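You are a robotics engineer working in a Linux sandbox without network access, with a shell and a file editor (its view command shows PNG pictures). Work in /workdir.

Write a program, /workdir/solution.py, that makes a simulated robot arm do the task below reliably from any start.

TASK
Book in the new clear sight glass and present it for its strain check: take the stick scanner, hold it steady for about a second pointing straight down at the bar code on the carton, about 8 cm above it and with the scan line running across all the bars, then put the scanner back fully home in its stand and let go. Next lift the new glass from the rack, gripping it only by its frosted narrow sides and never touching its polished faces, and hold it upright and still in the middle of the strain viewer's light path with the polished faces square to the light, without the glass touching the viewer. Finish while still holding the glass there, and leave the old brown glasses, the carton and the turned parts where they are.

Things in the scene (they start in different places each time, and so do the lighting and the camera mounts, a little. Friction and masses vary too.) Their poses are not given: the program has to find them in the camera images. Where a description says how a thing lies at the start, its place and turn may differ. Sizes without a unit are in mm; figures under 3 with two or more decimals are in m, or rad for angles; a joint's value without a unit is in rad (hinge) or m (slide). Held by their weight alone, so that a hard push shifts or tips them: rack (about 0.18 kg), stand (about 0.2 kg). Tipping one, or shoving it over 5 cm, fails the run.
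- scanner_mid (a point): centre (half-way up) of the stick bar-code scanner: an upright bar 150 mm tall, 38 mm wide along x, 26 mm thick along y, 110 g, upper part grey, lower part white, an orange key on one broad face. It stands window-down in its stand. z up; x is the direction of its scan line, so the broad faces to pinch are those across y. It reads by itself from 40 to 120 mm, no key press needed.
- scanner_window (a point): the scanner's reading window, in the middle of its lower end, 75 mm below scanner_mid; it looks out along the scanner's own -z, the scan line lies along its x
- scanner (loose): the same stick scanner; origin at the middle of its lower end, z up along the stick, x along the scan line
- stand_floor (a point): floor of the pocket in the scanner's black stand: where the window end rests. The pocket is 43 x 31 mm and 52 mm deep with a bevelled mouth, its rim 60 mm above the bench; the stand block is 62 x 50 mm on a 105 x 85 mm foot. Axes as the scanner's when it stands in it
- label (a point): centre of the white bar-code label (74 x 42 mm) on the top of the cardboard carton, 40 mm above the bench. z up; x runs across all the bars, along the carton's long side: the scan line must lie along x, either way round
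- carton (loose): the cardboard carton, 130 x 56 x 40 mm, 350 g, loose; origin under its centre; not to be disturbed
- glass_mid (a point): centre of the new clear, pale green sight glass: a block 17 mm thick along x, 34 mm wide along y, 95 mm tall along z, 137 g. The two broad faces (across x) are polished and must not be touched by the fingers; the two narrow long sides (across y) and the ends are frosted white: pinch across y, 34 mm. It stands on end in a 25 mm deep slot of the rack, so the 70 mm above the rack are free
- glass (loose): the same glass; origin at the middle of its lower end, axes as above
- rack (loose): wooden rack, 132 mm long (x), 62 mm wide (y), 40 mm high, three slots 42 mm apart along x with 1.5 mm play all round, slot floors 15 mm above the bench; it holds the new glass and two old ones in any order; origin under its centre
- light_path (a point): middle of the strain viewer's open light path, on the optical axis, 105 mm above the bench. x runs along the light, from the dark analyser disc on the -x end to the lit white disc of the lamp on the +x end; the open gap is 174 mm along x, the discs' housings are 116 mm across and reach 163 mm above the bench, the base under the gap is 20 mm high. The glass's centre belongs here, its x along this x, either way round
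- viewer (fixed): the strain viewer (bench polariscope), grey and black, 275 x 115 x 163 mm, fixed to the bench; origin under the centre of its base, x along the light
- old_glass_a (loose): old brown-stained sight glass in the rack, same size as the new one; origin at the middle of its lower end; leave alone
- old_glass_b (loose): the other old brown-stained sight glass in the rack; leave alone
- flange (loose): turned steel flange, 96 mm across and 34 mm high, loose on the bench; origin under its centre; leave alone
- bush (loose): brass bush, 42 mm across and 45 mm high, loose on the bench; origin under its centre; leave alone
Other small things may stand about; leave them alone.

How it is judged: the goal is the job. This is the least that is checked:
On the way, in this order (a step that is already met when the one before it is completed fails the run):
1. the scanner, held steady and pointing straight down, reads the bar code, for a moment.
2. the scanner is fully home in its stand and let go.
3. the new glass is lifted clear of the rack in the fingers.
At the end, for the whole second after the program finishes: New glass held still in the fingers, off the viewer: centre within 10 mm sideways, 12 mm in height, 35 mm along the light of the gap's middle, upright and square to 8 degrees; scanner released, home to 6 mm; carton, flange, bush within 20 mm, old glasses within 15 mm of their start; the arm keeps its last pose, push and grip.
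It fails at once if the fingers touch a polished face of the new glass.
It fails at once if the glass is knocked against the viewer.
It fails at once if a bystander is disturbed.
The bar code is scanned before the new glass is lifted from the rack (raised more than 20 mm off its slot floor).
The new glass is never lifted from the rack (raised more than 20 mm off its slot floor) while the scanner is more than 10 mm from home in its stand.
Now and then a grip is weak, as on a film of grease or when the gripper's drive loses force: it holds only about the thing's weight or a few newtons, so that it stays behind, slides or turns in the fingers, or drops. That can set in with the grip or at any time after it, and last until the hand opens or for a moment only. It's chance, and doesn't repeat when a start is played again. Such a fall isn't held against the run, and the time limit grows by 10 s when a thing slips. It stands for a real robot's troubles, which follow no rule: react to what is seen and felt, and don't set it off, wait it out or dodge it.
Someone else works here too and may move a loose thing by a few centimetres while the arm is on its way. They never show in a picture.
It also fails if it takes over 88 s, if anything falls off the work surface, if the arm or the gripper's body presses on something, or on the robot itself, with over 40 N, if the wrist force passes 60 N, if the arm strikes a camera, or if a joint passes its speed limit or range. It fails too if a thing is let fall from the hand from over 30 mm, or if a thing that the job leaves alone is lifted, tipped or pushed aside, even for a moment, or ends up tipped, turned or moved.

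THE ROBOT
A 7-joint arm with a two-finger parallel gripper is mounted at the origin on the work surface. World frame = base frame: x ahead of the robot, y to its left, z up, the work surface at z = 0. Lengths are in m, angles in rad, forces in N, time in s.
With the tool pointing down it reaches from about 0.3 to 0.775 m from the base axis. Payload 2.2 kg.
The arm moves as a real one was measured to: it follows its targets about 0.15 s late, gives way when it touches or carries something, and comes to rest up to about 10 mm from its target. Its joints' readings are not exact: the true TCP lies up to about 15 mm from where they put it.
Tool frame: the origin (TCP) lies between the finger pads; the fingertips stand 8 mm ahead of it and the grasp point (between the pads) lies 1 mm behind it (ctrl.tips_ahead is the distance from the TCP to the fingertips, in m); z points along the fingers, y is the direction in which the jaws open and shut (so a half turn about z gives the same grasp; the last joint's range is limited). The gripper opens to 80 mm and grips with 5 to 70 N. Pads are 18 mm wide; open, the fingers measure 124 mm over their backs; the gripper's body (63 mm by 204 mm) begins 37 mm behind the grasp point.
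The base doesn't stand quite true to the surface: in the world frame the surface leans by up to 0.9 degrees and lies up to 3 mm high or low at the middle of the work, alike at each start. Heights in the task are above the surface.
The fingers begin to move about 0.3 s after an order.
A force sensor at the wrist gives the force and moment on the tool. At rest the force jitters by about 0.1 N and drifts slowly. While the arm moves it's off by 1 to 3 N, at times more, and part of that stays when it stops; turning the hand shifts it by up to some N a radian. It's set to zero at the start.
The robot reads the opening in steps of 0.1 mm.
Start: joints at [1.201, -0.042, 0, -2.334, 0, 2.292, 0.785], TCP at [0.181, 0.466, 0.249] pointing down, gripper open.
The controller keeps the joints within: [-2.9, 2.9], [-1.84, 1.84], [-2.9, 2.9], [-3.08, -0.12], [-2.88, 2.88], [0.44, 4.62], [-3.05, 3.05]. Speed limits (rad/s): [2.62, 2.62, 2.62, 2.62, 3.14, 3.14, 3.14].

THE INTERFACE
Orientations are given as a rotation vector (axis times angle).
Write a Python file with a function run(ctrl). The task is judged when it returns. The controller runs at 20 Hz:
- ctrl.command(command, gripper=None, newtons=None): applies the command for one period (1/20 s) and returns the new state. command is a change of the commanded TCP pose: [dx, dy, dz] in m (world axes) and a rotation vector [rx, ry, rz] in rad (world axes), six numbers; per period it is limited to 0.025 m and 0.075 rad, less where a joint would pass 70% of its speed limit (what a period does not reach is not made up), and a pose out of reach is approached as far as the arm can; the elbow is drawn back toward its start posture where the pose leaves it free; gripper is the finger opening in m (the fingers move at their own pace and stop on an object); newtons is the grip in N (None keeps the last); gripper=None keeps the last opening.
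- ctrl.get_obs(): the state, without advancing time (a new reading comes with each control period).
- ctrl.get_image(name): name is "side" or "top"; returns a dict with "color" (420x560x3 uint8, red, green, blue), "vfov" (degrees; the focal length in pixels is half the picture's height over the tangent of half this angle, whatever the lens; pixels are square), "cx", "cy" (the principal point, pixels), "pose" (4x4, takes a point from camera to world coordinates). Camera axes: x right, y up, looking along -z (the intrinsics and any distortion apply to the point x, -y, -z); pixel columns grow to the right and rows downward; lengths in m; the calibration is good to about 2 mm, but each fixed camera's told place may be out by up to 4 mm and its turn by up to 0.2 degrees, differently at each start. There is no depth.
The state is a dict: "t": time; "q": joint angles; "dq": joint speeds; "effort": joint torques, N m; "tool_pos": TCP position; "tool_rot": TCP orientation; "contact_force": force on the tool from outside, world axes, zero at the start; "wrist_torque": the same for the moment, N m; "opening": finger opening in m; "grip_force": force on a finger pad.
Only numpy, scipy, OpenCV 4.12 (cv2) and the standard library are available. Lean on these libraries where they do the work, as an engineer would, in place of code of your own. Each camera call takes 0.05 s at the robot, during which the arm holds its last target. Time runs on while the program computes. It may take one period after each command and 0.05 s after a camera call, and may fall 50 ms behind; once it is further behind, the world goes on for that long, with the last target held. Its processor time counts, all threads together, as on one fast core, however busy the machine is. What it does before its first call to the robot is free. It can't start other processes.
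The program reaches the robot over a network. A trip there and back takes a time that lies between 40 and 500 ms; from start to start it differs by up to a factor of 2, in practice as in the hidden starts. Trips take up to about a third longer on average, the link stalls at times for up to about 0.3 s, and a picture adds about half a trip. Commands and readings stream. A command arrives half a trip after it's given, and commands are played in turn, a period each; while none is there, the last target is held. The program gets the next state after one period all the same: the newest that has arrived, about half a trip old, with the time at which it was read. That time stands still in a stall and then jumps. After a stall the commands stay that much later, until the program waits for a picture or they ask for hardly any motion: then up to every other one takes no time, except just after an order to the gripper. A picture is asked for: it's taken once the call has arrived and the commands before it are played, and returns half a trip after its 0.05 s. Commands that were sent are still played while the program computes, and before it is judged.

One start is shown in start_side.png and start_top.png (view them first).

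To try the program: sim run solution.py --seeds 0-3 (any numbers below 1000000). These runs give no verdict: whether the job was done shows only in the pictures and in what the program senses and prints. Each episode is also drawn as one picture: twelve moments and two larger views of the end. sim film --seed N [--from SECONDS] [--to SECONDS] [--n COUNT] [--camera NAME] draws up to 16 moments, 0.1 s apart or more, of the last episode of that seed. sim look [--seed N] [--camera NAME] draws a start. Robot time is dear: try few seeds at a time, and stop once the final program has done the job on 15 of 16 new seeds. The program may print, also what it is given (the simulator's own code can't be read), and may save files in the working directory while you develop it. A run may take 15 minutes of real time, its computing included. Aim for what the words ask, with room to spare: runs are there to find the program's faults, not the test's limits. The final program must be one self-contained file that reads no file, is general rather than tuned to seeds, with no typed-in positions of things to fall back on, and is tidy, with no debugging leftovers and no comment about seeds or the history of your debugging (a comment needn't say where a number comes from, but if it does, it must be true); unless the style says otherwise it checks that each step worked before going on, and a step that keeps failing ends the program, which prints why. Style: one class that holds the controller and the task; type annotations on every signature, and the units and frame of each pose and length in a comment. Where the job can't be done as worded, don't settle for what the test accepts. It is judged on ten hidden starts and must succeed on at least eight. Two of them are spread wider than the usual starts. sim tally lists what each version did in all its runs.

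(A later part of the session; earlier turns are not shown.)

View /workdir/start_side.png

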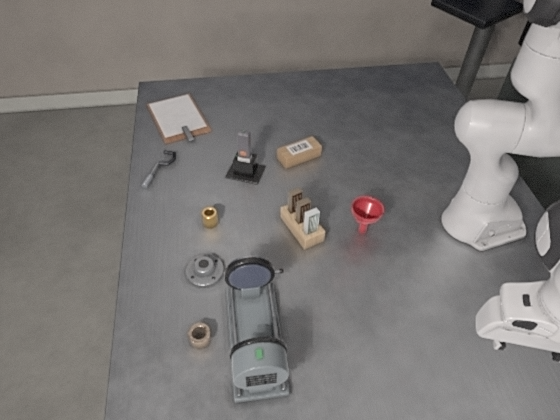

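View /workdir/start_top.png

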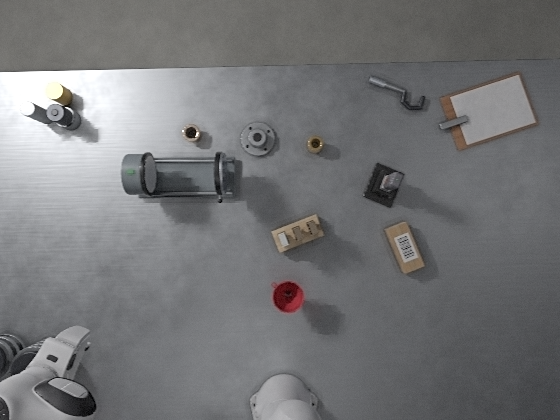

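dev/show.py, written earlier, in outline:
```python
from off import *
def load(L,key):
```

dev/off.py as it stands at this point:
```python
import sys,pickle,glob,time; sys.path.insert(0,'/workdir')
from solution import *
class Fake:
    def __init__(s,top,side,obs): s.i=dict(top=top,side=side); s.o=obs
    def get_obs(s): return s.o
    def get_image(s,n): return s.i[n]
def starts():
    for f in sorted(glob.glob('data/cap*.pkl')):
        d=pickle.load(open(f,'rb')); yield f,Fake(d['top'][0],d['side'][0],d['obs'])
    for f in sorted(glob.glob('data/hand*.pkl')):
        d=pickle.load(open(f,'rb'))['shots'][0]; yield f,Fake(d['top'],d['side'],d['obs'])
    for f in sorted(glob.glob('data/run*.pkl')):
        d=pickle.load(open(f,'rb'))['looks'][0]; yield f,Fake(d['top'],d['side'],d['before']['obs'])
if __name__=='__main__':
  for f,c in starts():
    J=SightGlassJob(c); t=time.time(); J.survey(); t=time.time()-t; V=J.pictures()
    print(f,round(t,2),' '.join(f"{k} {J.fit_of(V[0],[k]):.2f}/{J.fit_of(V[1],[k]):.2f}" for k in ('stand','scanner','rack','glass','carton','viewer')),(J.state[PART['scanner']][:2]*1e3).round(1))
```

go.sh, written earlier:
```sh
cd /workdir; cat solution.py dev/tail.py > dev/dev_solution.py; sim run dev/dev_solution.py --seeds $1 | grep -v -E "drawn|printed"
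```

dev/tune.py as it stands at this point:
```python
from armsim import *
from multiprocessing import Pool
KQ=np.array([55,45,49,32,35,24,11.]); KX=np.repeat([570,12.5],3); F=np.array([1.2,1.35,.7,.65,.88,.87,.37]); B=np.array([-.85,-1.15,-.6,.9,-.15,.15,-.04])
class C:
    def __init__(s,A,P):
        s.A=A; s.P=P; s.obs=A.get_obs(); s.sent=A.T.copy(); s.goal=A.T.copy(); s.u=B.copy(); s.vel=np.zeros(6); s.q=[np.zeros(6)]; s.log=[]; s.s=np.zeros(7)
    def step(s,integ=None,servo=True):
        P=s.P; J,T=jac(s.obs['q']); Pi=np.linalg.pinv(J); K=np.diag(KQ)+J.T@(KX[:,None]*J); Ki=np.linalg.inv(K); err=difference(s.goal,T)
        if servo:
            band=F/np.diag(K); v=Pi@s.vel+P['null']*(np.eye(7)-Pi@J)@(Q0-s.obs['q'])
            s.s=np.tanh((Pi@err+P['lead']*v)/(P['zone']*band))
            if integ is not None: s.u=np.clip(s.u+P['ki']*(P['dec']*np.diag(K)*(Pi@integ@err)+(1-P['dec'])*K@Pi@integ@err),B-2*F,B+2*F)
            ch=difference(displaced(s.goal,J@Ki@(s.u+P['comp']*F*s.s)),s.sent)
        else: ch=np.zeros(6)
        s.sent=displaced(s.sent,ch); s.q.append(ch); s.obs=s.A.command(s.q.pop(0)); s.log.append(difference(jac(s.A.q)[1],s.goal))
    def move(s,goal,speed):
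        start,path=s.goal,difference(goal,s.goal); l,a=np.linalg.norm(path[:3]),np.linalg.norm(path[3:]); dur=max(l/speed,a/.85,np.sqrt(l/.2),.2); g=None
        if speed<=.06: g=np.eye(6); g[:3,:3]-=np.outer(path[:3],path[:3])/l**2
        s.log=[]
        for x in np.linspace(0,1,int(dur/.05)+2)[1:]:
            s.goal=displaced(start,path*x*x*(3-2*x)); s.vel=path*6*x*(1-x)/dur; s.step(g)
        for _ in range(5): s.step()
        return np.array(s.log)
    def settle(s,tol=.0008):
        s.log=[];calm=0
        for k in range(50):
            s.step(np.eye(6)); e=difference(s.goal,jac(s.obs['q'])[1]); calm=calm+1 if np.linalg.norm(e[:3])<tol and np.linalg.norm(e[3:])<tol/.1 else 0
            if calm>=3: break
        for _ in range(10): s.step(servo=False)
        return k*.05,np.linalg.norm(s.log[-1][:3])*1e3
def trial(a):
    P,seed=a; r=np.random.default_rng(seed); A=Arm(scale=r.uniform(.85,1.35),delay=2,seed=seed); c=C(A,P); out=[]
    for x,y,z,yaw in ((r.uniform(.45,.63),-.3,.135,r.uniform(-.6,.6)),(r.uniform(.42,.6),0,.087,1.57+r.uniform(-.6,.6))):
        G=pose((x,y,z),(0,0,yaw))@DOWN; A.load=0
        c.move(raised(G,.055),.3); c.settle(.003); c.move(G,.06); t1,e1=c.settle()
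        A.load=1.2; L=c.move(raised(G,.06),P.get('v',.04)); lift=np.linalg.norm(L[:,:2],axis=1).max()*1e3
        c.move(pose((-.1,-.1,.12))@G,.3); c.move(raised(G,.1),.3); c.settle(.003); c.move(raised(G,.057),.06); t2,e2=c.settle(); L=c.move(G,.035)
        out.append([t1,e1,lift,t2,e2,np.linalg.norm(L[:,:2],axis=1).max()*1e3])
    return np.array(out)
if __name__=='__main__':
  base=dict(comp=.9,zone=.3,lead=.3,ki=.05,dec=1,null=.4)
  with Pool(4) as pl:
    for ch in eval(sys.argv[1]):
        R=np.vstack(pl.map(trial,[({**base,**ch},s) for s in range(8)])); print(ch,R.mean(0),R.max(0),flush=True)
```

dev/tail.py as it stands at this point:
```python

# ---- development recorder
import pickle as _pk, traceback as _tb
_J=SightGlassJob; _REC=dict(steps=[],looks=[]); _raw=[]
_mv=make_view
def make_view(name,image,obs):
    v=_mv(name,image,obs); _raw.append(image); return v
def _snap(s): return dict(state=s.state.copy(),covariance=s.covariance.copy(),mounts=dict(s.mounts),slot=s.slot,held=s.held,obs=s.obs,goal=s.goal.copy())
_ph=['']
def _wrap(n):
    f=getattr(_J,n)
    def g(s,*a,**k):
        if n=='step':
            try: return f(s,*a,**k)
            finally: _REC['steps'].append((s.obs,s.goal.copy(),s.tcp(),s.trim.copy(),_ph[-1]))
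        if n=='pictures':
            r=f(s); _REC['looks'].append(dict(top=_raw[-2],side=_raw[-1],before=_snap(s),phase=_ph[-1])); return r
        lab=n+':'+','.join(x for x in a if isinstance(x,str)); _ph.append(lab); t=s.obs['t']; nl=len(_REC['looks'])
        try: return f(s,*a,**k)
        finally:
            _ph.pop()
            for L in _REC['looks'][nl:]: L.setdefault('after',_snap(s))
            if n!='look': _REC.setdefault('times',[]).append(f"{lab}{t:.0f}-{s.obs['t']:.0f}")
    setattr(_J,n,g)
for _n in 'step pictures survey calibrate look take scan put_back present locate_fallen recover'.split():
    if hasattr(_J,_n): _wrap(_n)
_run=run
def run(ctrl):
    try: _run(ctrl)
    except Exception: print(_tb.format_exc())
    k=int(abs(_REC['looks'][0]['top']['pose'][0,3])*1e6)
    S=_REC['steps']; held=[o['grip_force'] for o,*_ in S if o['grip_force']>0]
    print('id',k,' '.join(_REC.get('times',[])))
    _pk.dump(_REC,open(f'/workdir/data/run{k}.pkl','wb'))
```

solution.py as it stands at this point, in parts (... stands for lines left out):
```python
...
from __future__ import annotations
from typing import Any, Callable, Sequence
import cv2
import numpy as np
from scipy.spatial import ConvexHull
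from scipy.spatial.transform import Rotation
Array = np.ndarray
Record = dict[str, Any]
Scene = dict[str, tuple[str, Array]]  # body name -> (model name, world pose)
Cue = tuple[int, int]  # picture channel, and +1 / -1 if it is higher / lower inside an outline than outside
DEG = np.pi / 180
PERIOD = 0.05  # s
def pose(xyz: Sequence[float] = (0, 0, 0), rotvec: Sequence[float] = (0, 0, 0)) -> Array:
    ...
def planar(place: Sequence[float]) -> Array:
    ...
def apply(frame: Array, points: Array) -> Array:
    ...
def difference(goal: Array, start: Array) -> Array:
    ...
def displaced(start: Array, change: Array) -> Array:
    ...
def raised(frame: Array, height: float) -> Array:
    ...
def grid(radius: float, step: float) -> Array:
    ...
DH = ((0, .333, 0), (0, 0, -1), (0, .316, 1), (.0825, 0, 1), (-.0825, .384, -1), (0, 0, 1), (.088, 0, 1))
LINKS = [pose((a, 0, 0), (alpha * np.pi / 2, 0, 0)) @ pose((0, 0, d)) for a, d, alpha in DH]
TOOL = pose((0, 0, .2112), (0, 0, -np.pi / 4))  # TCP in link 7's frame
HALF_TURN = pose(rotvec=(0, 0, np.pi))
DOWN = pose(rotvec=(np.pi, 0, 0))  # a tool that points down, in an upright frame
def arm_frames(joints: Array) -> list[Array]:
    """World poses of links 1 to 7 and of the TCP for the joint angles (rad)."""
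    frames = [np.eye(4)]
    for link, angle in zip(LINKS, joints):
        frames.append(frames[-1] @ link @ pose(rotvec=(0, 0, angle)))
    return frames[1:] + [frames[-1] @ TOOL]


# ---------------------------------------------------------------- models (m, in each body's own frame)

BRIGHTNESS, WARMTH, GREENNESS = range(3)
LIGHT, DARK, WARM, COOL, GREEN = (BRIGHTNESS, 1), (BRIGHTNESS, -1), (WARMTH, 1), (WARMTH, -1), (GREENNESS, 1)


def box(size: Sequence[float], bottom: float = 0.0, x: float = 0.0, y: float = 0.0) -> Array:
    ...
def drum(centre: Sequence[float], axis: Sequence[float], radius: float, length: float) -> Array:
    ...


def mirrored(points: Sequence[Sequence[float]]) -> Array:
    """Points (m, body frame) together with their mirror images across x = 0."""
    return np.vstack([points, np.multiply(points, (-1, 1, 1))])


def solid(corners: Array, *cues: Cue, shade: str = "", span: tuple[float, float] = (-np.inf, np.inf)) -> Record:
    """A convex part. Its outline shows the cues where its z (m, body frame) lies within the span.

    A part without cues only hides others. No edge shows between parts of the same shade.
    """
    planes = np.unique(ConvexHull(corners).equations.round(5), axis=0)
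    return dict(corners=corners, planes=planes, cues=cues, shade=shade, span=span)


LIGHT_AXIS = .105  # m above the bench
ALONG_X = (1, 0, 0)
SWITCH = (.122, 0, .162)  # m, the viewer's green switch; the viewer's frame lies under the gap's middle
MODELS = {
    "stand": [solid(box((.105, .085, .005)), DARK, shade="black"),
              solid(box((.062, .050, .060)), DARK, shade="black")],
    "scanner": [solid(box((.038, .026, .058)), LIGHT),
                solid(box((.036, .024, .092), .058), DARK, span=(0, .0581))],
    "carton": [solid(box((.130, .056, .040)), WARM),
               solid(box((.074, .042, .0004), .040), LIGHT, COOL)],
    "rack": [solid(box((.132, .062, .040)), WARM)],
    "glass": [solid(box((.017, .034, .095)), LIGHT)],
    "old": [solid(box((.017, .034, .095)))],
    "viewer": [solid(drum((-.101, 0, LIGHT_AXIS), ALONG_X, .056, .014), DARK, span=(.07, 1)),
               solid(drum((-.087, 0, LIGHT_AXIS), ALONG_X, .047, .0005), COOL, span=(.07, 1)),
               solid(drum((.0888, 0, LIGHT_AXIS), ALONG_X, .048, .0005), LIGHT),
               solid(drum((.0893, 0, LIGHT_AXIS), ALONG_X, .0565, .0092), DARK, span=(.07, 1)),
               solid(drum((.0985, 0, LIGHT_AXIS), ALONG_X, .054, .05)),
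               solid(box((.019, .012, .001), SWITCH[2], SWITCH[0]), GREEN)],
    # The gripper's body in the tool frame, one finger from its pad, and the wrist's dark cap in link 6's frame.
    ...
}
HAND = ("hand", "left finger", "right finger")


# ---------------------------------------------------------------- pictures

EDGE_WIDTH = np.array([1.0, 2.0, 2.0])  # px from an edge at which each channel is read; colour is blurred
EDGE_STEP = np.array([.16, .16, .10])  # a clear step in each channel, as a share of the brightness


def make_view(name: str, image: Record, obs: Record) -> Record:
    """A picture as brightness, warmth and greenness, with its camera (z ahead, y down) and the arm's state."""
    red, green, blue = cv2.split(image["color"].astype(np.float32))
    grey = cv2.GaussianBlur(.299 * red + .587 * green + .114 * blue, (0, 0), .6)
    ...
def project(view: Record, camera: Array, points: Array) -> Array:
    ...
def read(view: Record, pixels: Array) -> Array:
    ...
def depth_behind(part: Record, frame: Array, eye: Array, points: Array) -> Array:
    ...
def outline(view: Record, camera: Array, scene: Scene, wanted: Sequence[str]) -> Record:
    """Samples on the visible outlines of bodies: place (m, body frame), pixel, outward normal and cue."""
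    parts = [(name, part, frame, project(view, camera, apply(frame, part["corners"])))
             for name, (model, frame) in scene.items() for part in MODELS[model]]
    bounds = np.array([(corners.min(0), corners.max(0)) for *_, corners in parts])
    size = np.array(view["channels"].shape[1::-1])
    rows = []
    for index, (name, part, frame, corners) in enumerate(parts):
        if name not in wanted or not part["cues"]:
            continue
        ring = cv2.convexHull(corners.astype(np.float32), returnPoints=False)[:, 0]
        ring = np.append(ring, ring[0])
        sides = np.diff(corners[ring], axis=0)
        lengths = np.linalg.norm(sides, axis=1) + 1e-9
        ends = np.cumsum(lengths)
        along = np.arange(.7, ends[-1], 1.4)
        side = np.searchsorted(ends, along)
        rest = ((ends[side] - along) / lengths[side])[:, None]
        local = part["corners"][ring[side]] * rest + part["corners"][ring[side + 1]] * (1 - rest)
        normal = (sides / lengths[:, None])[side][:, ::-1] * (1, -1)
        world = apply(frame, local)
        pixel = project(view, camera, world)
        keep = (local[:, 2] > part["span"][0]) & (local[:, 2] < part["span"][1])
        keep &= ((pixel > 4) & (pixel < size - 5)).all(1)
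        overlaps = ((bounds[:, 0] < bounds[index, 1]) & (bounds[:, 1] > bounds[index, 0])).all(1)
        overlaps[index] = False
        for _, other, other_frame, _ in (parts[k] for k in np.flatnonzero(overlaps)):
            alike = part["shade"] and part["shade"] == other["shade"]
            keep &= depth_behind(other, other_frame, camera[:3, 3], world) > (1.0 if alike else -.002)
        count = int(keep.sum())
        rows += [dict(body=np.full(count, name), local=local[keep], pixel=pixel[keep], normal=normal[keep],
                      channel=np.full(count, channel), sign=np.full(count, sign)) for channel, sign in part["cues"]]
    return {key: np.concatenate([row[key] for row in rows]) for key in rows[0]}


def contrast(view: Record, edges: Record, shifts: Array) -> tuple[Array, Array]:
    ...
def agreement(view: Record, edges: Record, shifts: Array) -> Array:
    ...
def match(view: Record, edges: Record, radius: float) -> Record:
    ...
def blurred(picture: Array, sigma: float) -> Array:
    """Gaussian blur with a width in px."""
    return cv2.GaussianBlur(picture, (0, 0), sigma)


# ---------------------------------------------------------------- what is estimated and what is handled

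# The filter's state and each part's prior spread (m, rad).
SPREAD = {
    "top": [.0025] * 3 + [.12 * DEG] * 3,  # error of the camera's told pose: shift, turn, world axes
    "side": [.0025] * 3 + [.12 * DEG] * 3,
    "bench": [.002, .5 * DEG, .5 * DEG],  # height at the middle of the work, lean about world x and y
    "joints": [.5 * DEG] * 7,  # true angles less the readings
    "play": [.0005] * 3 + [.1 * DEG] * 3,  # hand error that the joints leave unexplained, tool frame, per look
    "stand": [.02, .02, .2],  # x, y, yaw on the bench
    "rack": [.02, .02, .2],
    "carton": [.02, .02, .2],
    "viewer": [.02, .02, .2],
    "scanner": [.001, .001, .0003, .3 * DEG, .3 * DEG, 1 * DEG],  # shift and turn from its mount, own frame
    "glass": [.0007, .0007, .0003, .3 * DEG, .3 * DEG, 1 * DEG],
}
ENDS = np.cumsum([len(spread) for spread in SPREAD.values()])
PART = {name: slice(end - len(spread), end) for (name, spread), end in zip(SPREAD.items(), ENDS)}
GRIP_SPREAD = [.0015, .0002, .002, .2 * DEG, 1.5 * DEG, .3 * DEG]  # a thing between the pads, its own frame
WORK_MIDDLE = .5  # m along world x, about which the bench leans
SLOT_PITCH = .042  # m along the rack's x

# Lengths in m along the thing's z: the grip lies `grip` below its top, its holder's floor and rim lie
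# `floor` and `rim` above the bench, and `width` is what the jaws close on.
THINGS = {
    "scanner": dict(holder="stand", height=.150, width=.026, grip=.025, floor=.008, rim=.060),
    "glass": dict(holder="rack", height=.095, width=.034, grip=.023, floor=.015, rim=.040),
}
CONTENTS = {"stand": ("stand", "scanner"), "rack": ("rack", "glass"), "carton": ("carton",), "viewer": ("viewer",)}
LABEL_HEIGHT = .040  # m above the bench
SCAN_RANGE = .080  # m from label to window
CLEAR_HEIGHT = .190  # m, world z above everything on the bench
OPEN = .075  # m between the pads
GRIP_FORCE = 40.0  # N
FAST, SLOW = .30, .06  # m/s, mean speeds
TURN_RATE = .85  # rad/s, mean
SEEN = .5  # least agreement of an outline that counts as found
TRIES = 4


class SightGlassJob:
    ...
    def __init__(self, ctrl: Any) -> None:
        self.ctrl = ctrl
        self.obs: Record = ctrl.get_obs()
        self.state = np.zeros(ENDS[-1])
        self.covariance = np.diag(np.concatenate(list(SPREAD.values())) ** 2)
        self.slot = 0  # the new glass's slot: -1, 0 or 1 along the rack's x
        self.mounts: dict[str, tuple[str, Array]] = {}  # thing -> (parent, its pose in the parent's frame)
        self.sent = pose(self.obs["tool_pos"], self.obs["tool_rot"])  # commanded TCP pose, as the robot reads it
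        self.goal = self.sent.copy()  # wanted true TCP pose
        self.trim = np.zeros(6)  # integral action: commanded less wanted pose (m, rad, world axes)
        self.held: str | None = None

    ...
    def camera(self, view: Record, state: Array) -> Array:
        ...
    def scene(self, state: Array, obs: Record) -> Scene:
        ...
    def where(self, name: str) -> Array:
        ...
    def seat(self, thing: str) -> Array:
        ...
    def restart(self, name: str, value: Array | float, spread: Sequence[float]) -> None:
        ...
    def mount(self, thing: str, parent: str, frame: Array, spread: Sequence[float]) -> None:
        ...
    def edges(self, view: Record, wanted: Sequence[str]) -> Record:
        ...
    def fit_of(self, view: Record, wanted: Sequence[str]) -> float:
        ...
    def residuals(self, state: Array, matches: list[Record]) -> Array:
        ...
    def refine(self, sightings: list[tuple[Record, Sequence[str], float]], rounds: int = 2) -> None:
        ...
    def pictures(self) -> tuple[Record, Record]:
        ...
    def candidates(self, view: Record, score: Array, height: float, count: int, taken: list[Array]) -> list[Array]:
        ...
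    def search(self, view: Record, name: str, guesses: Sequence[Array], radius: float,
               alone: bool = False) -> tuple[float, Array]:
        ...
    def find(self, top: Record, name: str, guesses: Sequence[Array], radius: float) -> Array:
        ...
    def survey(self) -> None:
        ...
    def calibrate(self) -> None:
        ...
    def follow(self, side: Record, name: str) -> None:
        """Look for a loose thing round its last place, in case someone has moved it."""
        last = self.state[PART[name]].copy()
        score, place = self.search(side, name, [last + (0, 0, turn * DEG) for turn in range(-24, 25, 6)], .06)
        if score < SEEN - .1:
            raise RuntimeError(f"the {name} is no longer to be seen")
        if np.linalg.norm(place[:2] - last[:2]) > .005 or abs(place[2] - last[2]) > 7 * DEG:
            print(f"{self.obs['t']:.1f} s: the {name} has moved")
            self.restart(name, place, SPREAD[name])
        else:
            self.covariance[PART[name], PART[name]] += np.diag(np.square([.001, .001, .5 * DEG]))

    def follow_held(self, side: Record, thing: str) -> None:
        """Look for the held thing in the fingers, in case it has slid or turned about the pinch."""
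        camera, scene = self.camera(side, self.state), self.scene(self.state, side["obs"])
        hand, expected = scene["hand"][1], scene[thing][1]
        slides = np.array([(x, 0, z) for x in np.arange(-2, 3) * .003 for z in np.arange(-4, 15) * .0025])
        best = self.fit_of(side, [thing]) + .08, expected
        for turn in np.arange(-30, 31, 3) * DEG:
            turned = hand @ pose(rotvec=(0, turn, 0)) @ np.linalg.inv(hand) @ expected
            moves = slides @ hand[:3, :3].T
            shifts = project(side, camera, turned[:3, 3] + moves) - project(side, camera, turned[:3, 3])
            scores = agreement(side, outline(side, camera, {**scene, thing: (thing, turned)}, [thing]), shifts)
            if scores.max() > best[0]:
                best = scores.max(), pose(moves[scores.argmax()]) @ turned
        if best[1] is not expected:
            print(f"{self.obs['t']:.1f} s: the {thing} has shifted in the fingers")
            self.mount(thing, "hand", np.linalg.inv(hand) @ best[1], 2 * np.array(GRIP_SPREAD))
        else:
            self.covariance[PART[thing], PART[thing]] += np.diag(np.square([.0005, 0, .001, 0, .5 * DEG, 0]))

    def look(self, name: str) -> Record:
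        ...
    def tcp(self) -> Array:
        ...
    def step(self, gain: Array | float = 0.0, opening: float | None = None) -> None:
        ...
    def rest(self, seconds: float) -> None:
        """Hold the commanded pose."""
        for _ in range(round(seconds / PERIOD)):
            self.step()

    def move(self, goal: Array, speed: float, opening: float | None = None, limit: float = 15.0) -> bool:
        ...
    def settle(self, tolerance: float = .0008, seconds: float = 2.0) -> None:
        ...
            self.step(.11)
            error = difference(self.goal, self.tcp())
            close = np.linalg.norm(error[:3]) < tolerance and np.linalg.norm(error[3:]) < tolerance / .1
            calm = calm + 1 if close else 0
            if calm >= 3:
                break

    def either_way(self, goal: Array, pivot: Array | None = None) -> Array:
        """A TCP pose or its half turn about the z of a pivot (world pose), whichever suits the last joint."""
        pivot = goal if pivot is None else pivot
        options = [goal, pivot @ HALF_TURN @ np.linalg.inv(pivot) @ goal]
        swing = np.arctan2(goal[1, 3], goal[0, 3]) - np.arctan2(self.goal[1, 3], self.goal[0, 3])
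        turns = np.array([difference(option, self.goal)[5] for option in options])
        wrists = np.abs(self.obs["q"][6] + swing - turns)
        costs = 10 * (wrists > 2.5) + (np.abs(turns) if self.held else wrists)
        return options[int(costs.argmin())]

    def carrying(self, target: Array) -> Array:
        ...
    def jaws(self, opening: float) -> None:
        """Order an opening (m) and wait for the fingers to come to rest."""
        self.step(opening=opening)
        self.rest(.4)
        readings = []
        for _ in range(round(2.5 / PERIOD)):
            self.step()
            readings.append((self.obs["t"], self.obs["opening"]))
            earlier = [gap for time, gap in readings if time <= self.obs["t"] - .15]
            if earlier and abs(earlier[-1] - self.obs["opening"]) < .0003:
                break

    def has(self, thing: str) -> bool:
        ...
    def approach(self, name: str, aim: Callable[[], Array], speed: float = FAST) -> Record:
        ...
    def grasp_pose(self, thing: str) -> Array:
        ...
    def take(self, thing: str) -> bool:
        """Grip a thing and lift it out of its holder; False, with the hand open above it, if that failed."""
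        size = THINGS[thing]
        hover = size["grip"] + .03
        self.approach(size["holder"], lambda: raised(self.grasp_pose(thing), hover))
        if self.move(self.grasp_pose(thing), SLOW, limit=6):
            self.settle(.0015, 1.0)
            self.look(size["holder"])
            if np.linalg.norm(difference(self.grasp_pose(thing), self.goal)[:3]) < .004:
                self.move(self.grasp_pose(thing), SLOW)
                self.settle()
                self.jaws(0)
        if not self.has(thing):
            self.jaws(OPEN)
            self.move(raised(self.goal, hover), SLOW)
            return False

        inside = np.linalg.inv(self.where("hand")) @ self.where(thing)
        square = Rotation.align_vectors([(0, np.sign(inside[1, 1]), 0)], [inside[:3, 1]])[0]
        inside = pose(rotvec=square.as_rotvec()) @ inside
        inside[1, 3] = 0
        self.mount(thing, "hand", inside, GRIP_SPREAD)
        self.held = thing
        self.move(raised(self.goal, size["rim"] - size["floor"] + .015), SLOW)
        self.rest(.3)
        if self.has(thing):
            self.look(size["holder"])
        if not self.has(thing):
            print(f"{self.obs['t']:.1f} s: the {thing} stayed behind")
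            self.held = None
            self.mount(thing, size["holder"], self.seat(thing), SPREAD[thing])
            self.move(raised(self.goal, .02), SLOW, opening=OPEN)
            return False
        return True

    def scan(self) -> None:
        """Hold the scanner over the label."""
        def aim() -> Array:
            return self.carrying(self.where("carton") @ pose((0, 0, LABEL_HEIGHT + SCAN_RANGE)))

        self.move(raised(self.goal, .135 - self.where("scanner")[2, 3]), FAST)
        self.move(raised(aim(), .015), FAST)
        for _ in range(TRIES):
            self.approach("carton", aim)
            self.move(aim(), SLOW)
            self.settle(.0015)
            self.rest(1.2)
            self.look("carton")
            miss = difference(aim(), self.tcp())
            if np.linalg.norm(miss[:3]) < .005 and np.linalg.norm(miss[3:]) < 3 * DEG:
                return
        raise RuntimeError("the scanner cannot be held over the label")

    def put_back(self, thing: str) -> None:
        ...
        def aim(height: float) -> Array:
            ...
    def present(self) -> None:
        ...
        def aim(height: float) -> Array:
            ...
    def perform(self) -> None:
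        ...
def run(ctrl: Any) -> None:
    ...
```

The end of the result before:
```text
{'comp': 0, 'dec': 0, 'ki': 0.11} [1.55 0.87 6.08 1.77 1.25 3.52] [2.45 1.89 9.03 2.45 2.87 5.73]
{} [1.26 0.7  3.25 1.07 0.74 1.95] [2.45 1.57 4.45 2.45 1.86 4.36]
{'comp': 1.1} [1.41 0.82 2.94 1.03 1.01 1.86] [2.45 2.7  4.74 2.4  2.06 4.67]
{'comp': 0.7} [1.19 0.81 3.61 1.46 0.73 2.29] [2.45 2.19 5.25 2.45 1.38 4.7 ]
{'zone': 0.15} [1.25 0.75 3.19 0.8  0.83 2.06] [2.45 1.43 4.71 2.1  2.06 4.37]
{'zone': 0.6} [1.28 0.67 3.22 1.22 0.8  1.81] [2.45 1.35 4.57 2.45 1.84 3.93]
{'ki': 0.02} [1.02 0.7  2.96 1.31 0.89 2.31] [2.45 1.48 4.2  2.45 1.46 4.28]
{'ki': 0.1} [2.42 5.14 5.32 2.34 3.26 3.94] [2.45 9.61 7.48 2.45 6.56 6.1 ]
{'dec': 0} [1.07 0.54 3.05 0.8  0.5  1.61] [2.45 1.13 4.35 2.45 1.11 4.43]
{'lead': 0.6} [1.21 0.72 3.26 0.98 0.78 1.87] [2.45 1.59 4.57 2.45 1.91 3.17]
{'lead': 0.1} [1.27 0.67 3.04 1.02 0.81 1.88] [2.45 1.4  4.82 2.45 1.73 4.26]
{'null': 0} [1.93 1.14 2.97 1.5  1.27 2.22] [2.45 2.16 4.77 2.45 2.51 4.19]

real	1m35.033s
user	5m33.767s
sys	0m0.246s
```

```bash
cd /workdir; export OMP_NUM_THREADS=1; sed -i "s/ki=.05,dec=1/ki=.05,dec=0/" dev/tune.py; time python3 dev/tune.py "[dict(ki=.08),dict(ki=.11),dict(comp=1.1),dict(comp=1.1,ki=.08),dict(comp=1.1,zone=.6,ki=.08),dict(comp=1.3,zone=.6),dict(zone=.15,comp=1.05),dict(v=.025,comp=1.1),dict(v=.025,comp=1.1,ki=.08),dict(v=.06,comp=1.1),dict(comp=1.1,lead=.1),dict(comp=1.1,lead=1)]"
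```

```text
{'ki': 0.08} [0.95 0.47 2.93 0.88 0.47 1.66] [2.2  1.01 4.48 1.8  0.72 4.71]
{'ki': 0.11} [1.03 0.37 2.8  0.9  0.62 1.92] [1.4  0.8  4.27 1.4  1.31 5.31]
{'comp': 1.1} [1.02 0.57 2.71 0.86 0.58 1.54] [1.9  1.57 4.71 1.9  1.05 4.93]
{'comp': 1.1, 'ki': 0.08} [0.9  0.48 2.73 1.13 0.62 1.72] [1.2  1.76 4.59 1.9  1.42 4.96]
{'comp': 1.1, 'zone': 0.6, 'ki': 0.08} [1.01 0.63 2.69 1.17 0.46 1.74] [1.7  0.95 4.53 2.15 0.82 6.09]
{'comp': 1.3, 'zone': 0.6} [1.32 0.82 2.54 1.53 0.73 1.63] [2.45 3.21 4.75 2.45 2.55 4.55]
{'zone': 0.15, 'comp': 1.05} [1.04 0.57 2.8  0.73 0.63 1.63] [1.55 1.33 4.68 1.6  1.48 4.98]
{'v': 0.025, 'comp': 1.1} [1.02 0.57 2.17 0.98 0.61 1.58] [1.9  1.58 3.69 1.95 1.43 4.68]
{'v': 0.025, 'comp': 1.1, 'ki': 0.08} [0.9  0.48 2.2  1.15 0.61 1.65] [1.2  1.75 3.58 2.05 1.44 4.94]
{'v': 0.06, 'comp': 1.1} [1.03 0.58 3.47 0.82 0.62 1.62] [1.9  1.57 5.99 1.7  1.6  4.89]
{'comp': 1.1, 'lead': 0.1} [1.11 0.67 2.49 0.81 0.6  1.58] [2.45 1.74 4.83 2.4  1.21 5.12]
{'comp': 1.1, 'lead': 1} [0.97 0.45 2.91 1.03 0.41 1.49] [1.55 0.8  4.52 2.3  0.8  2.09]

real	1m39.088s
user	5m56.228s
sys	0m0.255s
```

```bash
cd /workdir; cat > dev/zz.py <<'E'
from show import *
T=[];T2=[]
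for rid,ids in ((450619,(0,4,5,6,13)),(435282,(0,5,11,12,15))):
    R=pickle.load(open(f'data/run{rid}.pkl','rb')); r=[];g=[]
    for i in ids:
        L=R['looks'][i]; J=load(L,'after'); v=make_view('side',L['side'],J.obs); nm=J.held or 'scanner'
        u=project(v,J.camera(v,J.state),J.where(nm)[:3,3]+[0,0,.04]).round().astype(int)
        c=lambda a:cv2.resize(np.ascontiguousarray(a[u[1]-25:u[1]+25,u[0]-25:u[0]+25]),None,fx=8,fy=8,interpolation=cv2.INTER_NEAREST)
        r.append(c(L['side']['color'][...,::-1])); g.append(c(np.clip(v['channels'][...,[2,2,1]]*[8,8,3]+100,0,255).astype(np.uint8)))
    T+=[np.hstack(r),np.hstack(g)]
cv2.imwrite('data/z.png',np.vstack(T))
E
python3 dev/zz.py
```

View /workdir/data/z.png

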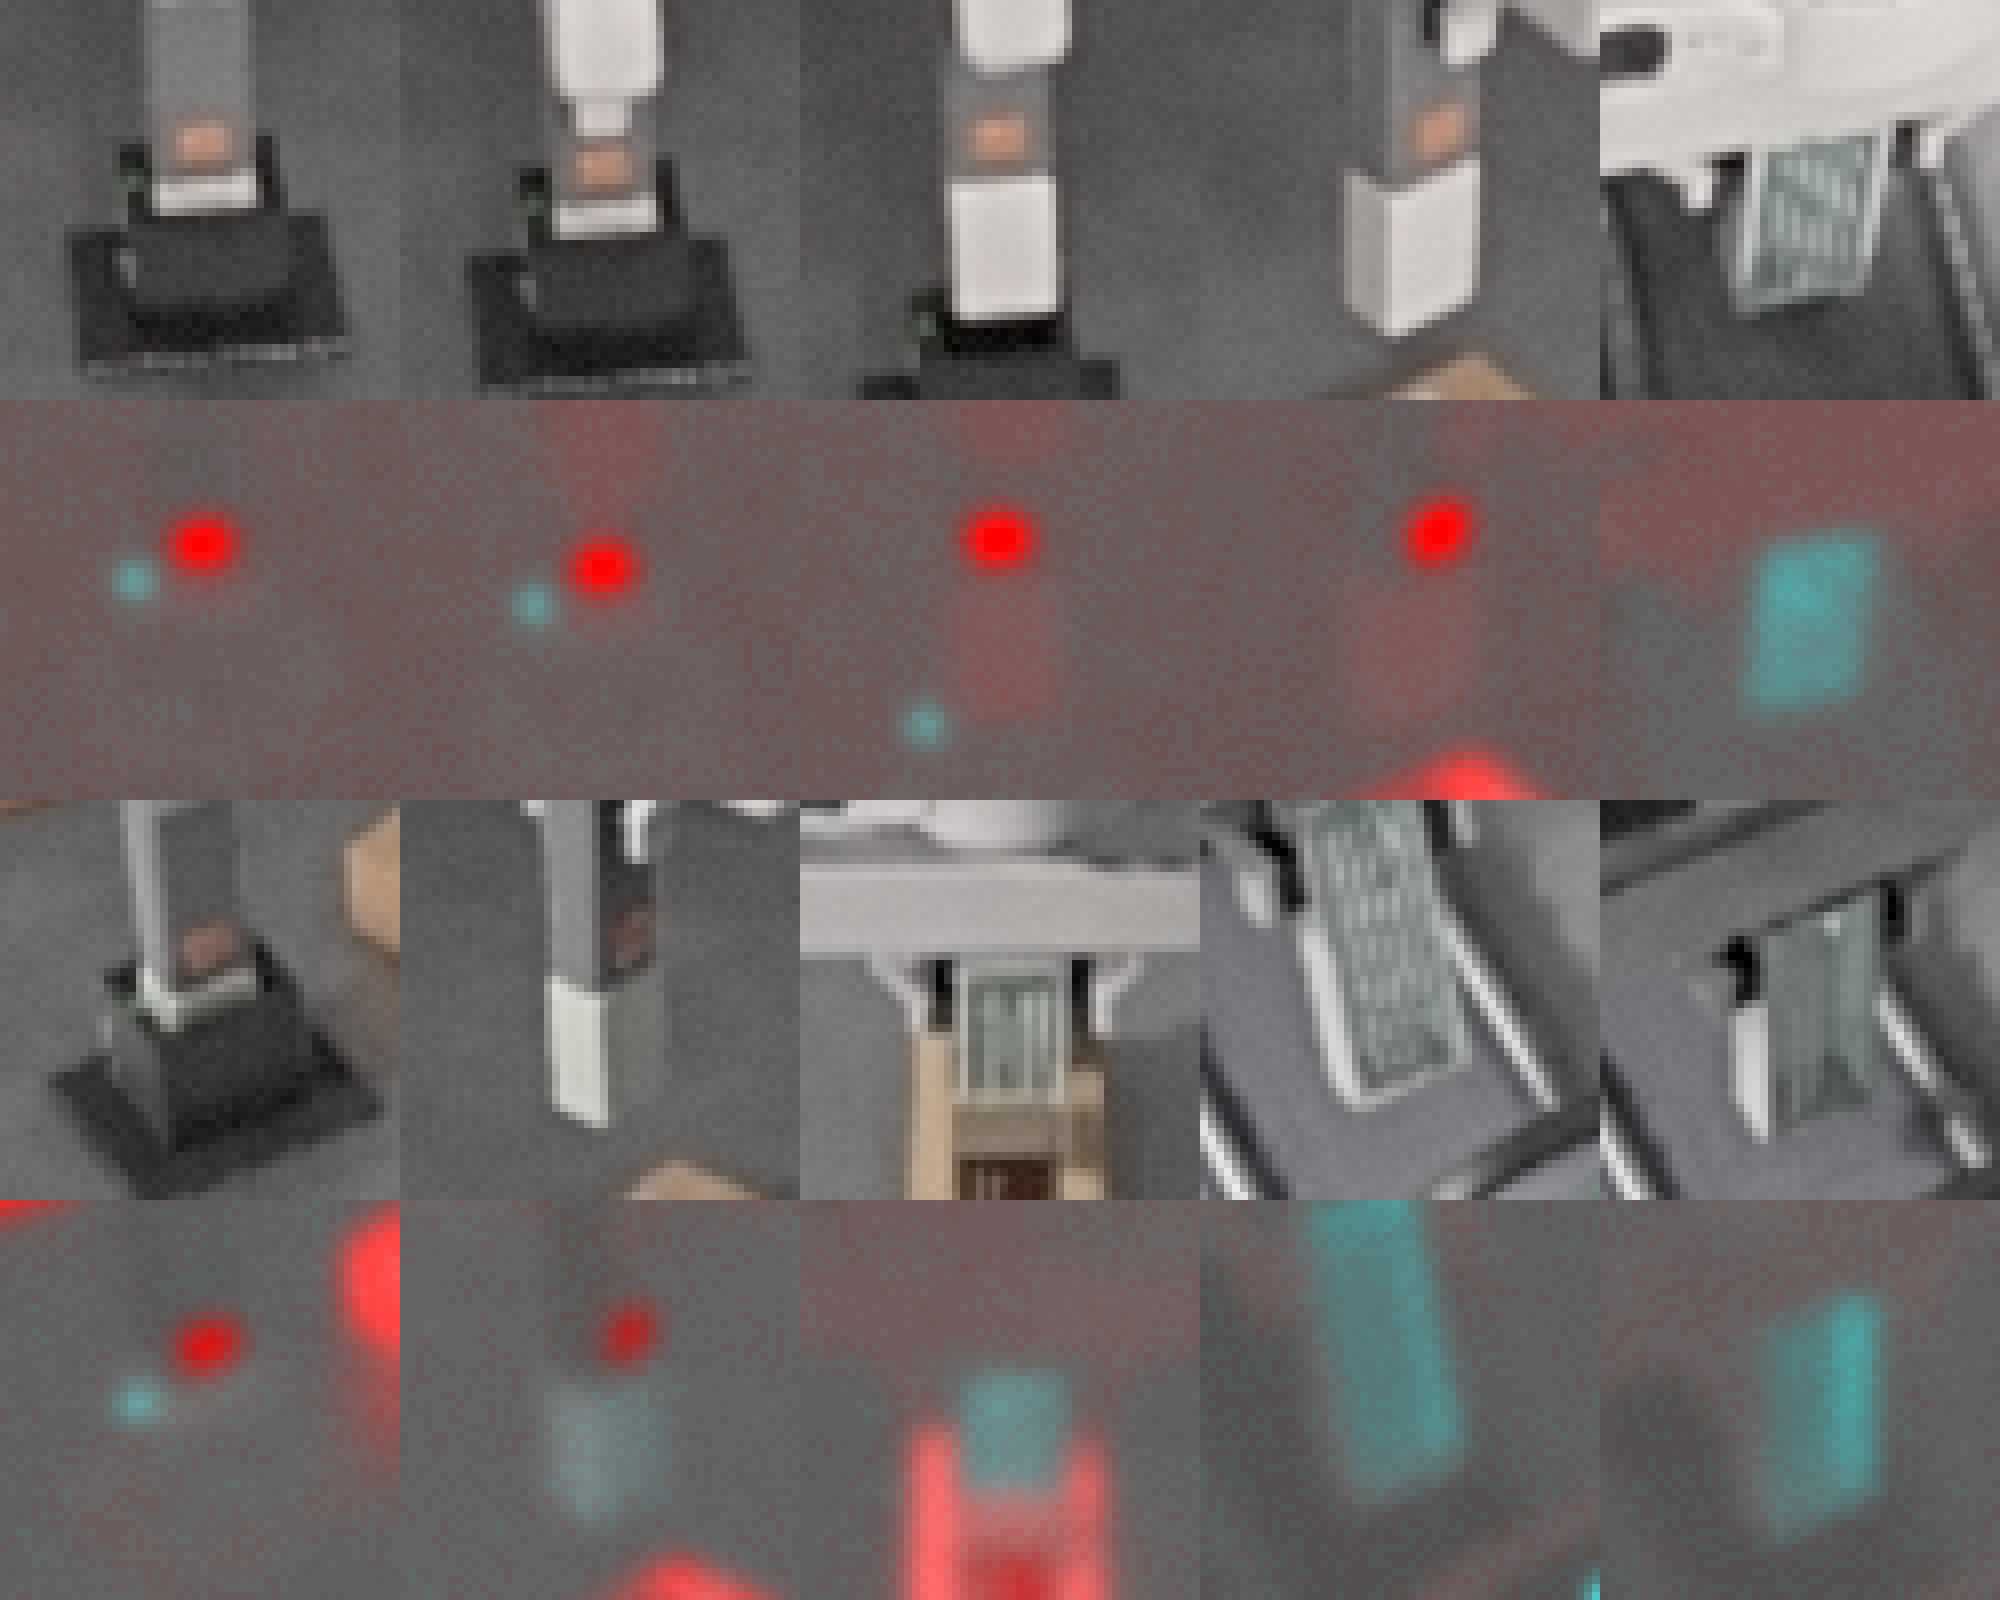

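```bash
cd /workdir; export OMP_NUM_THREADS=1; python3 - <<'E'
s=open('solution.py').read()
def rep(a,b):
    global s
    assert s.count(a)==1,a
    s=s.replace(a,b)
rep('''def solid(corners: Array, *cues: Cue, shade: str = "", span: tuple[float, float] = (-np.inf, np.inf)) -> Record:''',
'''def solid(corners: Array, *cues: Cue, shade: str = "", span: tuple[float, float] = (-np.inf, np.inf),
          glints: bool = False) -> Record:''')
rep("No edge shows between parts of the same shade.\n","No edge shows between parts of the same shade. The near\n    edge of a part that glints is not trusted in the side camera.\n")
rep("shade=shade, span=span)","shade=shade, span=span, glints=glints)")
rep('''    "stand": [solid(box((.105, .085, .005)), DARK, shade="black"),
              solid(box((.062, .050, .060)), DARK, shade="black")],
    "scanner": [solid(box((.038, .026, .058)), LIGHT),
                solid(box((.036, .024, .092), .058), DARK, span=(0, .0581))],''',
'''    "stand": [solid(box((.105, .085, .006)), DARK, shade="black", glints=True),
              *(solid(box((.062, .003, .060), y=y), DARK, shade="black") for y in (-.0235, .0235)),
              *(solid(box((.003, .050, .060), x=x), DARK, shade="black") for x in (-.0295, .0295))],
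    "scanner": [solid(box((.038, .026, .058)), LIGHT),
                solid(box((.036, .024, .092), .058), DARK, span=(0, .0581)),
                *(solid(box((.018, .002, .016), .067, y=y), WARM) for y in (-.013, .013))],''')
rep('''"glass": [solid(box((.017, .034, .095)), LIGHT)],''','''"glass": [solid(box((.017, .034, .095)), LIGHT),
              *(solid(box((.0003, .029, .090), .0025, x), GREEN) for x in (-.0085, .0085))],''')
rep("[.16, .16, .10]","[.16, .16, .05]")
rep('''        for _, other, other_frame, _ in (parts[k] for k in np.flatnonzero(overlaps)):
            alike = part["shade"] and part["shade"] == other["shade"]
            keep &= depth_behind(other, other_frame, camera[:3, 3], world) > (1.0 if alike else -.002)
''','''        if part["glints"] and view["name"] == "side":
            keep &= normal[:, 1] < .7
        others = [parts[k][1:3] for k in np.flatnonzero(overlaps)]
        if others:
            depths = np.array([depth_behind(*other, camera[:3, 3], world) for other in others])
            alike = np.array([part["shade"] != "" and part["shade"] == other["shade"] for other, _ in others])
            keep &= depths.min(0) > np.where(alike[depths.argmin(0)], 1.0, -.002)
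''')
rep('''# ---------------------------------------------------------------- models''','''def jacobian(frames: list[Array]) -> Array:
    """TCP velocity (m/s, rad/s, world axes) per joint speed (rad/s), from the frames of `arm_frames`."""
    links = np.array(frames[:7])
    return np.vstack([np.cross(links[:, :3, 2], frames[7][:3, 3] - links[:, :3, 3]).T, links[:, :3, 2].T])


# How the arm yields and sticks, fitted to recorded moves.
JOINT_STIFFNESS = np.array([55., 45, 49, 32, 35, 24, 11])  # N m/rad
TOOL_STIFFNESS = np.repeat([570, 12.5], 3)  # N/m, N m/rad
FRICTION = np.array([1.2, 1.35, .7, .65, .88, .87, .37])  # N m
TORQUE_BIAS = np.array([-.85, -1.15, -.6, .9, -.15, .15, -.04])  # N m
ELBOW_RATE = .4  # 1/s, at which the controller draws the elbow back to its start posture


# ---------------------------------------------------------------- models''')
rep('''        self.trim = np.zeros(6)  # integral action: commanded less wanted pose (m, rad, world axes)
''','''        self.posture = self.obs["q"].copy()  # start joint angles (rad)
        self.trim = np.zeros(7)  # integral action, as joint torques (N m)
''')
a=s.index("    def step("); b=s.index("    def either_way")
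s=s[:a]+'''    def send(self, change: Array, opening: float | None = None) -> None:
        """Change the commanded TCP pose (m, rad, world axes) for one period and read the new state."""
        change = change / max(1, np.linalg.norm(change[:3]) / .025, np.linalg.norm(change[3:]) / .075)
        self.sent = displaced(self.sent, change)
        self.obs = self.ctrl.command(change, opening, None if opening is None else GRIP_FORCE)

    def step(self, velocity: Array, learning: Array, opening: float | None = None) -> None:
        """Steer toward the goal for one period.

        The arm is a spring with friction in its joints, so the command leads the goal by the stretch that
        overcomes the friction of each joint that should turn. `velocity` is the goal's (m/s, rad/s, world
        axes); `learning` (6x6) picks the part of the pose error that is integrated.
        """
        frames = arm_frames(self.obs["q"] + self.state[PART["joints"]])
        error, to_tool = difference(self.goal, frames[7]), jacobian(frames)
        to_joints = np.linalg.pinv(to_tool)
        stiffness = np.diag(JOINT_STIFFNESS) + to_tool.T @ (TOOL_STIFFNESS[:, None] * to_tool)
        elbow = (np.eye(7) - to_joints @ to_tool) @ (self.posture - self.obs["q"]) * ELBOW_RATE
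        ahead = to_joints @ error + .6 * (to_joints @ velocity + elbow)
        torque = TORQUE_BIAS + self.trim + FRICTION * np.tanh(4 * ahead * np.diag(stiffness) / FRICTION)
        if self.held:
            torque += to_tool[2] * THINGS[self.held]["weight"]
        misread = difference(pose(self.obs["tool_pos"], self.obs["tool_rot"]), frames[7])
        target = displaced(self.goal, misread + to_tool @ np.linalg.solve(stiffness, torque))
        last = self.obs["t"]
        self.send(difference(target, self.sent), opening)
        if self.obs["t"] > last:
            self.trim = np.clip(self.trim + .08 * stiffness @ to_joints @ learning @ error, -2 * FRICTION, 2 * FRICTION)

    def rest(self, seconds: float) -> None:
        """Hold the commanded pose."""
        for _ in range(round(seconds / PERIOD)):
            self.send(np.zeros(6))

    def move(self, goal: Array, speed: float, opening: float | None = None, limit: float = 15.0) -> bool:
        """Go straight to a TCP pose at a mean speed (m/s); False if a force over the limit (N) stopped it."""
        start, path = self.goal, difference(goal, self.goal)
        length, angle = np.linalg.norm(path[:3]), np.linalg.norm(path[3:])
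        duration = max(length / speed, angle / TURN_RATE, np.sqrt(length / .2), .2)
        sideways = np.zeros((6, 6))
        if speed <= SLOW and angle < 3 * DEG and length > .003:
            sideways = np.eye(6)
            sideways[:3, :3] -= np.outer(path[:3], path[:3]) / length ** 2
        force = self.obs["contact_force"]
        for share in np.r_[np.linspace(0, 1, int(duration / PERIOD) + 2)[1:], np.ones(4)]:
            self.goal = displaced(start, path * share ** 2 * (3 - 2 * share))
            self.step(path * 6 * share * (1 - share) / duration, sideways, opening)
            opening = None
            if np.linalg.norm(self.obs["contact_force"] - force) > limit:
                self.goal = self.tcp()
                for _ in range(6):
                    self.step(np.zeros(6), np.zeros((6, 6)))
                return False
        return True

    def settle(self, tolerance: float = .0008, seconds: float = 2.0) -> None:
        """Trim the command until the TCP rests within a tolerance (m) of the goal, or the time is up."""
        calm = 0
        for count in range(round(seconds / PERIOD)):
            self.step(np.zeros(6), np.eye(6) * (count >= 2))
            error = difference(self.goal, self.tcp())
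            close = np.linalg.norm(error[:3]) < tolerance and np.linalg.norm(error[3:]) < tolerance / .1
            calm = calm + 1 if close else 0
            if calm >= 3:
                break

'''+s[b:]
rep("        self.step(opening=opening)\n        self.rest(.4)","        self.send(np.zeros(6), opening)\n        self.rest(.4)")
rep("            self.step()\n            readings","            self.rest(PERIOD)\n            readings")
rep("floor=.008, rim=.060)","floor=.008, rim=.060, weight=1.1)")
rep("floor=.015, rim=.040)","floor=.015, rim=.040, weight=1.35)")
rep("FAST, SLOW = .30, .06","FAST, SLOW, CREEP = .30, .06, .03")
rep('''size["floor"] + .015), SLOW)
        self.rest(.3)
        if self.has(thing):
''','''size["floor"] + .008), CREEP)
        if self.has(thing):
            self.move(raised(self.goal, .135 - self.where(thing)[2, 3]), FAST / 2)
            self.rest(.2)
''')
rep('''        self.move(raised(self.goal, .135 - self.where("scanner")[2, 3]), FAST)
''','')
rep('''        if np.linalg.norm(place[:2] - last[:2]) > .005 or abs(place[2] - last[2]) > 7 * DEG:''',
'''        if score > self.search(side, name, [last], .003)[0] + .08:''')
rep("best = self.fit_of(side, [thing]) + .08, expected","best = self.fit_of(side, [thing]) + .15, expected")
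rep("scores = agreement(side, outline(side, camera, {**scene, thing: (thing, turned)}, [thing]), shifts)","scores = agreement(side, outline(side, camera, {**scene, thing: (thing, turned)}, [thing]), shifts)\n            scores -= .3 * abs(turn) + 10 * np.abs(slides[:, 0])")
open('solution.py','w').write(s)
t=open('dev/tail.py').read()
t=t.replace("n=='step'","n=='send'").replace("'step pictures","'send pictures").replace("s.trim.copy(),_ph[-1])","s.trim.copy()[:6],_ph[-1],s.sent.copy())")
open('dev/tail.py','w').write(t)
E
cat > dev/shape2.py <<'E'
from off import *
import solution as S
from scipy.optimize import minimize
D=[]
for f,c in starts():
    J=SightGlassJob(c); J.survey(); D.append((J,J.pictures()))
def setm(p):
    ft,wy,wx,wz,kw,kh,kz,ky,gw,gh=p/1e3
    S.MODELS['stand']=[solid(box((.105,.085,ft)),DARK,shade='black',glints=True),*(solid(box((.062,wy,.06),y=s*(.025-wy/2)),DARK,shade='black') for s in(-1,1)),*(solid(box((wx,.05,.06),x=s*(.031-wx/2)),DARK,shade='black') for s in(-1,1))]
    S.MODELS['scanner']=[solid(box((.038,.026,wz)),LIGHT),solid(box((.036,.024,.15-wz),wz),DARK,span=(0,wz+1e-4)),*(solid(box((kw,.002,kh),kz-kh/2,y=s*ky),WARM) for s in(-1,1))]
    S.MODELS['glass'][1:]=[solid(box((.0003,gw,gh),.0475-gh/2,x),GREEN) for x in (-.0085,.0085)]
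def cost(p):
    setm(p); r=[]
    for J,V in D:
        for v in V:
            m=match(v,J.edges(v,['stand','scanner','glass']),0); d=((m['pixel']-m['seen'])*m['normal']).sum(1); r.append(np.mean(m['weight']*EDGE_WIDTH[m['channel']]**2*np.exp(-d*d)))
    return -np.mean(r)
p=np.array([6,3,3,58,18,16,75,13,29,90.])
for it in range(2):
    for J,V in D: J.state[PART['scanner']]=0
    for i in range(len(p)):
        c=[(cost(p+np.eye(len(p))[i]*d),d) for d in (-2,-1,0,1,2)]; p[i]+=min(c)[1] if p[i]+min(c)[1]>1 else 0; print(i,p[i],np.round([x[0] for x in c],3))
    setm(p)
    for J,V in D: J.survey()
print(p); print(np.array([[J.fit_of(V[1],[k]) for J,V in D] for k in ('stand','scanner','glass')]).round(2)); print(np.array([J.state[PART['scanner']][:2]*1e3*np.sign(np.cos(J.state[PART['stand']][2])) for J,V in D]).T.round(1))
E
time python3 dev/shape2.py
```

```text
0 4.0 [-0.636 -0.633 -0.629 -0.622 -0.615]
1 5.0 [-0.625 -0.63  -0.636 -0.645 -0.653]
2 5.0 [-0.651 -0.652 -0.653 -0.654 -0.656]
3 60.0 [-0.643 -0.65  -0.656 -0.66  -0.662]
4 17.0 [-0.662 -0.662 -0.662 -0.662 -0.66 ]
5 18.0 [-0.661 -0.662 -0.662 -0.663 -0.664]
6 77.0 [-0.658 -0.661 -0.664 -0.666 -0.667]
7 12.0 [-0.666 -0.671 -0.667 -0.667 -0.664]
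8 27.0 [-0.673 -0.672 -0.671 -0.669 -0.668]
9 88.0 [-0.676 -0.675 -0.673 -0.665 -0.655]
0 4.0 [-0.675 -0.679 -0.68  -0.676 -0.671]
1 7.0 [-0.662 -0.671 -0.68  -0.687 -0.69 ]
2 7.0 [-0.687 -0.689 -0.69  -0.693 -0.695]
3 61.0 [-0.688 -0.693 -0.695 -0.696 -0.693]
4 18.0 [-0.695 -0.695 -0.696 -0.696 -0.696]
5 19.0 [-0.693 -0.695 -0.696 -0.697 -0.697]
6 76.0 [-0.696 -0.697 -0.697 -0.694 -0.69 ]
7 10.0 [-0.704 -0.692 -0.697 -0.69  -0.686]
8 25.0 [-0.707 -0.705 -0.704 -0.704 -0.704]
9 86.0 [-0.71  -0.707 -0.707 -0.705 -0.703]
[ 4.  7.  7. 61. 18. 19. 76. 10. 25. 86.]
[[0.91 0.89 0.86 0.93 0.99 0.98 0.9  0.91 0.73 0.93 0.93 0.91 0.89 0.96
  0.9  0.93 0.79 0.92 0.88 0.98 0.88 0.91]
 [0.67 0.9  0.75 0.85 0.89 0.87 0.9  0.75 0.83 0.86 0.83 0.77 0.71 0.73
  0.91 0.9  0.85 0.9  0.68 0.76 0.9  0.67]
 [0.71 0.44 0.64 0.74 0.77 0.57 0.68 0.67 0.69 0.69 0.75 0.66 0.65 0.66
  0.69 0.68 0.64 0.54 0.67 0.65 0.45 0.72]]
[[-0.4  0.4 -0.1 -0.3  0.2  0.2  0.1 -0.3 -0.4  0.1  0.2 -0.2  0.4 -0.
   0.1 -0.1 -0.4  0.2 -0.1 -0.2  0.4 -0.4]
 [ 0.3 -0.3 -0.1 -0.  -0.3 -0.2 -0.2 -0.1  0.1 -0.4 -0.1 -0.2 -0.   0.
  -0.2 -0.2  0.3 -0.1  0.  -0.1 -0.3  0.3]]

real	3m56.784s
user	4m3.162s
sys	0m8.518s
```

```bash
cd /workdir; export OMP_NUM_THREADS=1; python3 - <<'E'
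s=open('solution.py').read()
for a,b in [(".085, .006)",".085, .0045)"),("(.062, .003, .060)","(.062, .007, .060)"),("(-.0235, .0235)","(-.0215, .0215)"),("(.003, .050, .060)","(.007, .050, .060)"),("(-.0295, .0295)","(-.0275, .0275)"),
 ("(.038, .026, .058)","(.038, .026, .061)"),("(.036, .024, .092), .058), DARK, span=(0, .0581)","(.036, .024, .089), .061), DARK, span=(0, .0611)"),("(.018, .002, .016), .067, y=y), WARM) for y in (-.013, .013)","(.018, .002, .018), .067, y=y), WARM) for y in (-.012, .012)"),("(.0003, .029, .090), .0025","(.0003, .027, .088), .0035")]:
    assert s.count(a)==1,a; s=s.replace(a,b)
open('solution.py','w').write(s)
E
mkdir -p data/old; mv data/run*.pkl data/old/; bash dev/go.sh 0-7
```

```text
seed 0: ran (54.48 s, 4.33 s of it while the program computed)
  peaks (forces smoothed over 0.04 s; joint_speed as a share of its limit): {'wrist_N': 4.1, 'joint_speed': 0.48}
    done: the glass is held in the light path
    id 450619 survey:0-0 calibrate:0-5 take:scanner5-17 scan:17-23 put_back:scanner23-34 take:glass36-46 present:46-53
seed 1: ran (49.68 s, 4.17 s of it while the program computed)
  peaks (forces smoothed over 0.04 s; joint_speed as a share of its limit): {'wrist_N': 3.81, 'joint_speed': 0.38}
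    done: the glass is held in the light path
    id 435282 survey:0-0 calibrate:0-5 take:scanner5-15 scan:15-20 put_back:scanner20-30 take:glass32-41 present:41-48
seed 2: ran (56.18 s, 4.07 s of it while the program computed)
  peaks (forces smoothed over 0.04 s; joint_speed as a share of its limit): {'wrist_N': 5.68, 'joint_speed': 0.35}
    done: the glass is held in the light path
    id 444916 survey:0-0 calibrate:0-5 take:scanner5-18 scan:18-24 put_back:scanner24-34 take:glass37-47 present:47-55
seed 3: ran (56.17 s, 4.12 s of it while the program computed)
  peaks (forces smoothed over 0.04 s; joint_speed as a share of its limit): {'wrist_N': 5.28, 'joint_speed': 0.45}
    done: the glass is held in the light path
    id 458158 survey:0-0 calibrate:0-5 take:scanner5-17 scan:17-24 put_back:scanner24-36 take:glass38-47 present:47-55
seed 4: ran (53.58 s, 4.47 s of it while the program computed)
  peaks (forces smoothed over 0.04 s; joint_speed as a share of its limit): {'wrist_N': 5.7, 'joint_speed': 0.44}
    done: the glass is held in the light path
    id 435869 survey:0-0 calibrate:0-5 take:scanner5-18 scan:18-24 put_back:scanner24-33 take:glass36-44 present:44-52
seed 5: ran (54.64 s, 4.52 s of it while the program computed)
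  peaks (forces smoothed over 0.04 s; joint_speed as a share of its limit): {'wrist_N': 4.62, 'joint_speed': 0.47}
    done: the glass is held in the light path
    id 444313 survey:0-0 calibrate:0-5 take:scanner5-18 scan:18-24 put_back:scanner24-34 take:glass36-46 present:46-53
seed 6: ran (52.19 s, 4.28 s of it while the program computed)
  peaks (forces smoothed over 0.04 s; joint_speed as a share of its limit): {'wrist_N': 5.04, 'joint_speed': 0.52}
    done: the glass is held in the light path
    id 472347 survey:0-0 calibrate:0-5 take:scanner5-16 scan:16-22 put_back:scanner22-33 take:glass35-44 present:44-51
seed 7: ran (57.88 s, 4.16 s of it while the program computed)
  peaks (forces smoothed over 0.04 s; joint_speed as a share of its limit): {'wrist_N': 5.9, 'joint_speed': 0.53}
    done: the glass is held in the light path
    id 432804 survey:0-0 calibrate:0-5 take:scanner5-19 scan:19-25 put_back:scanner25-36 take:glass39-49 present:49-56
8 run
```

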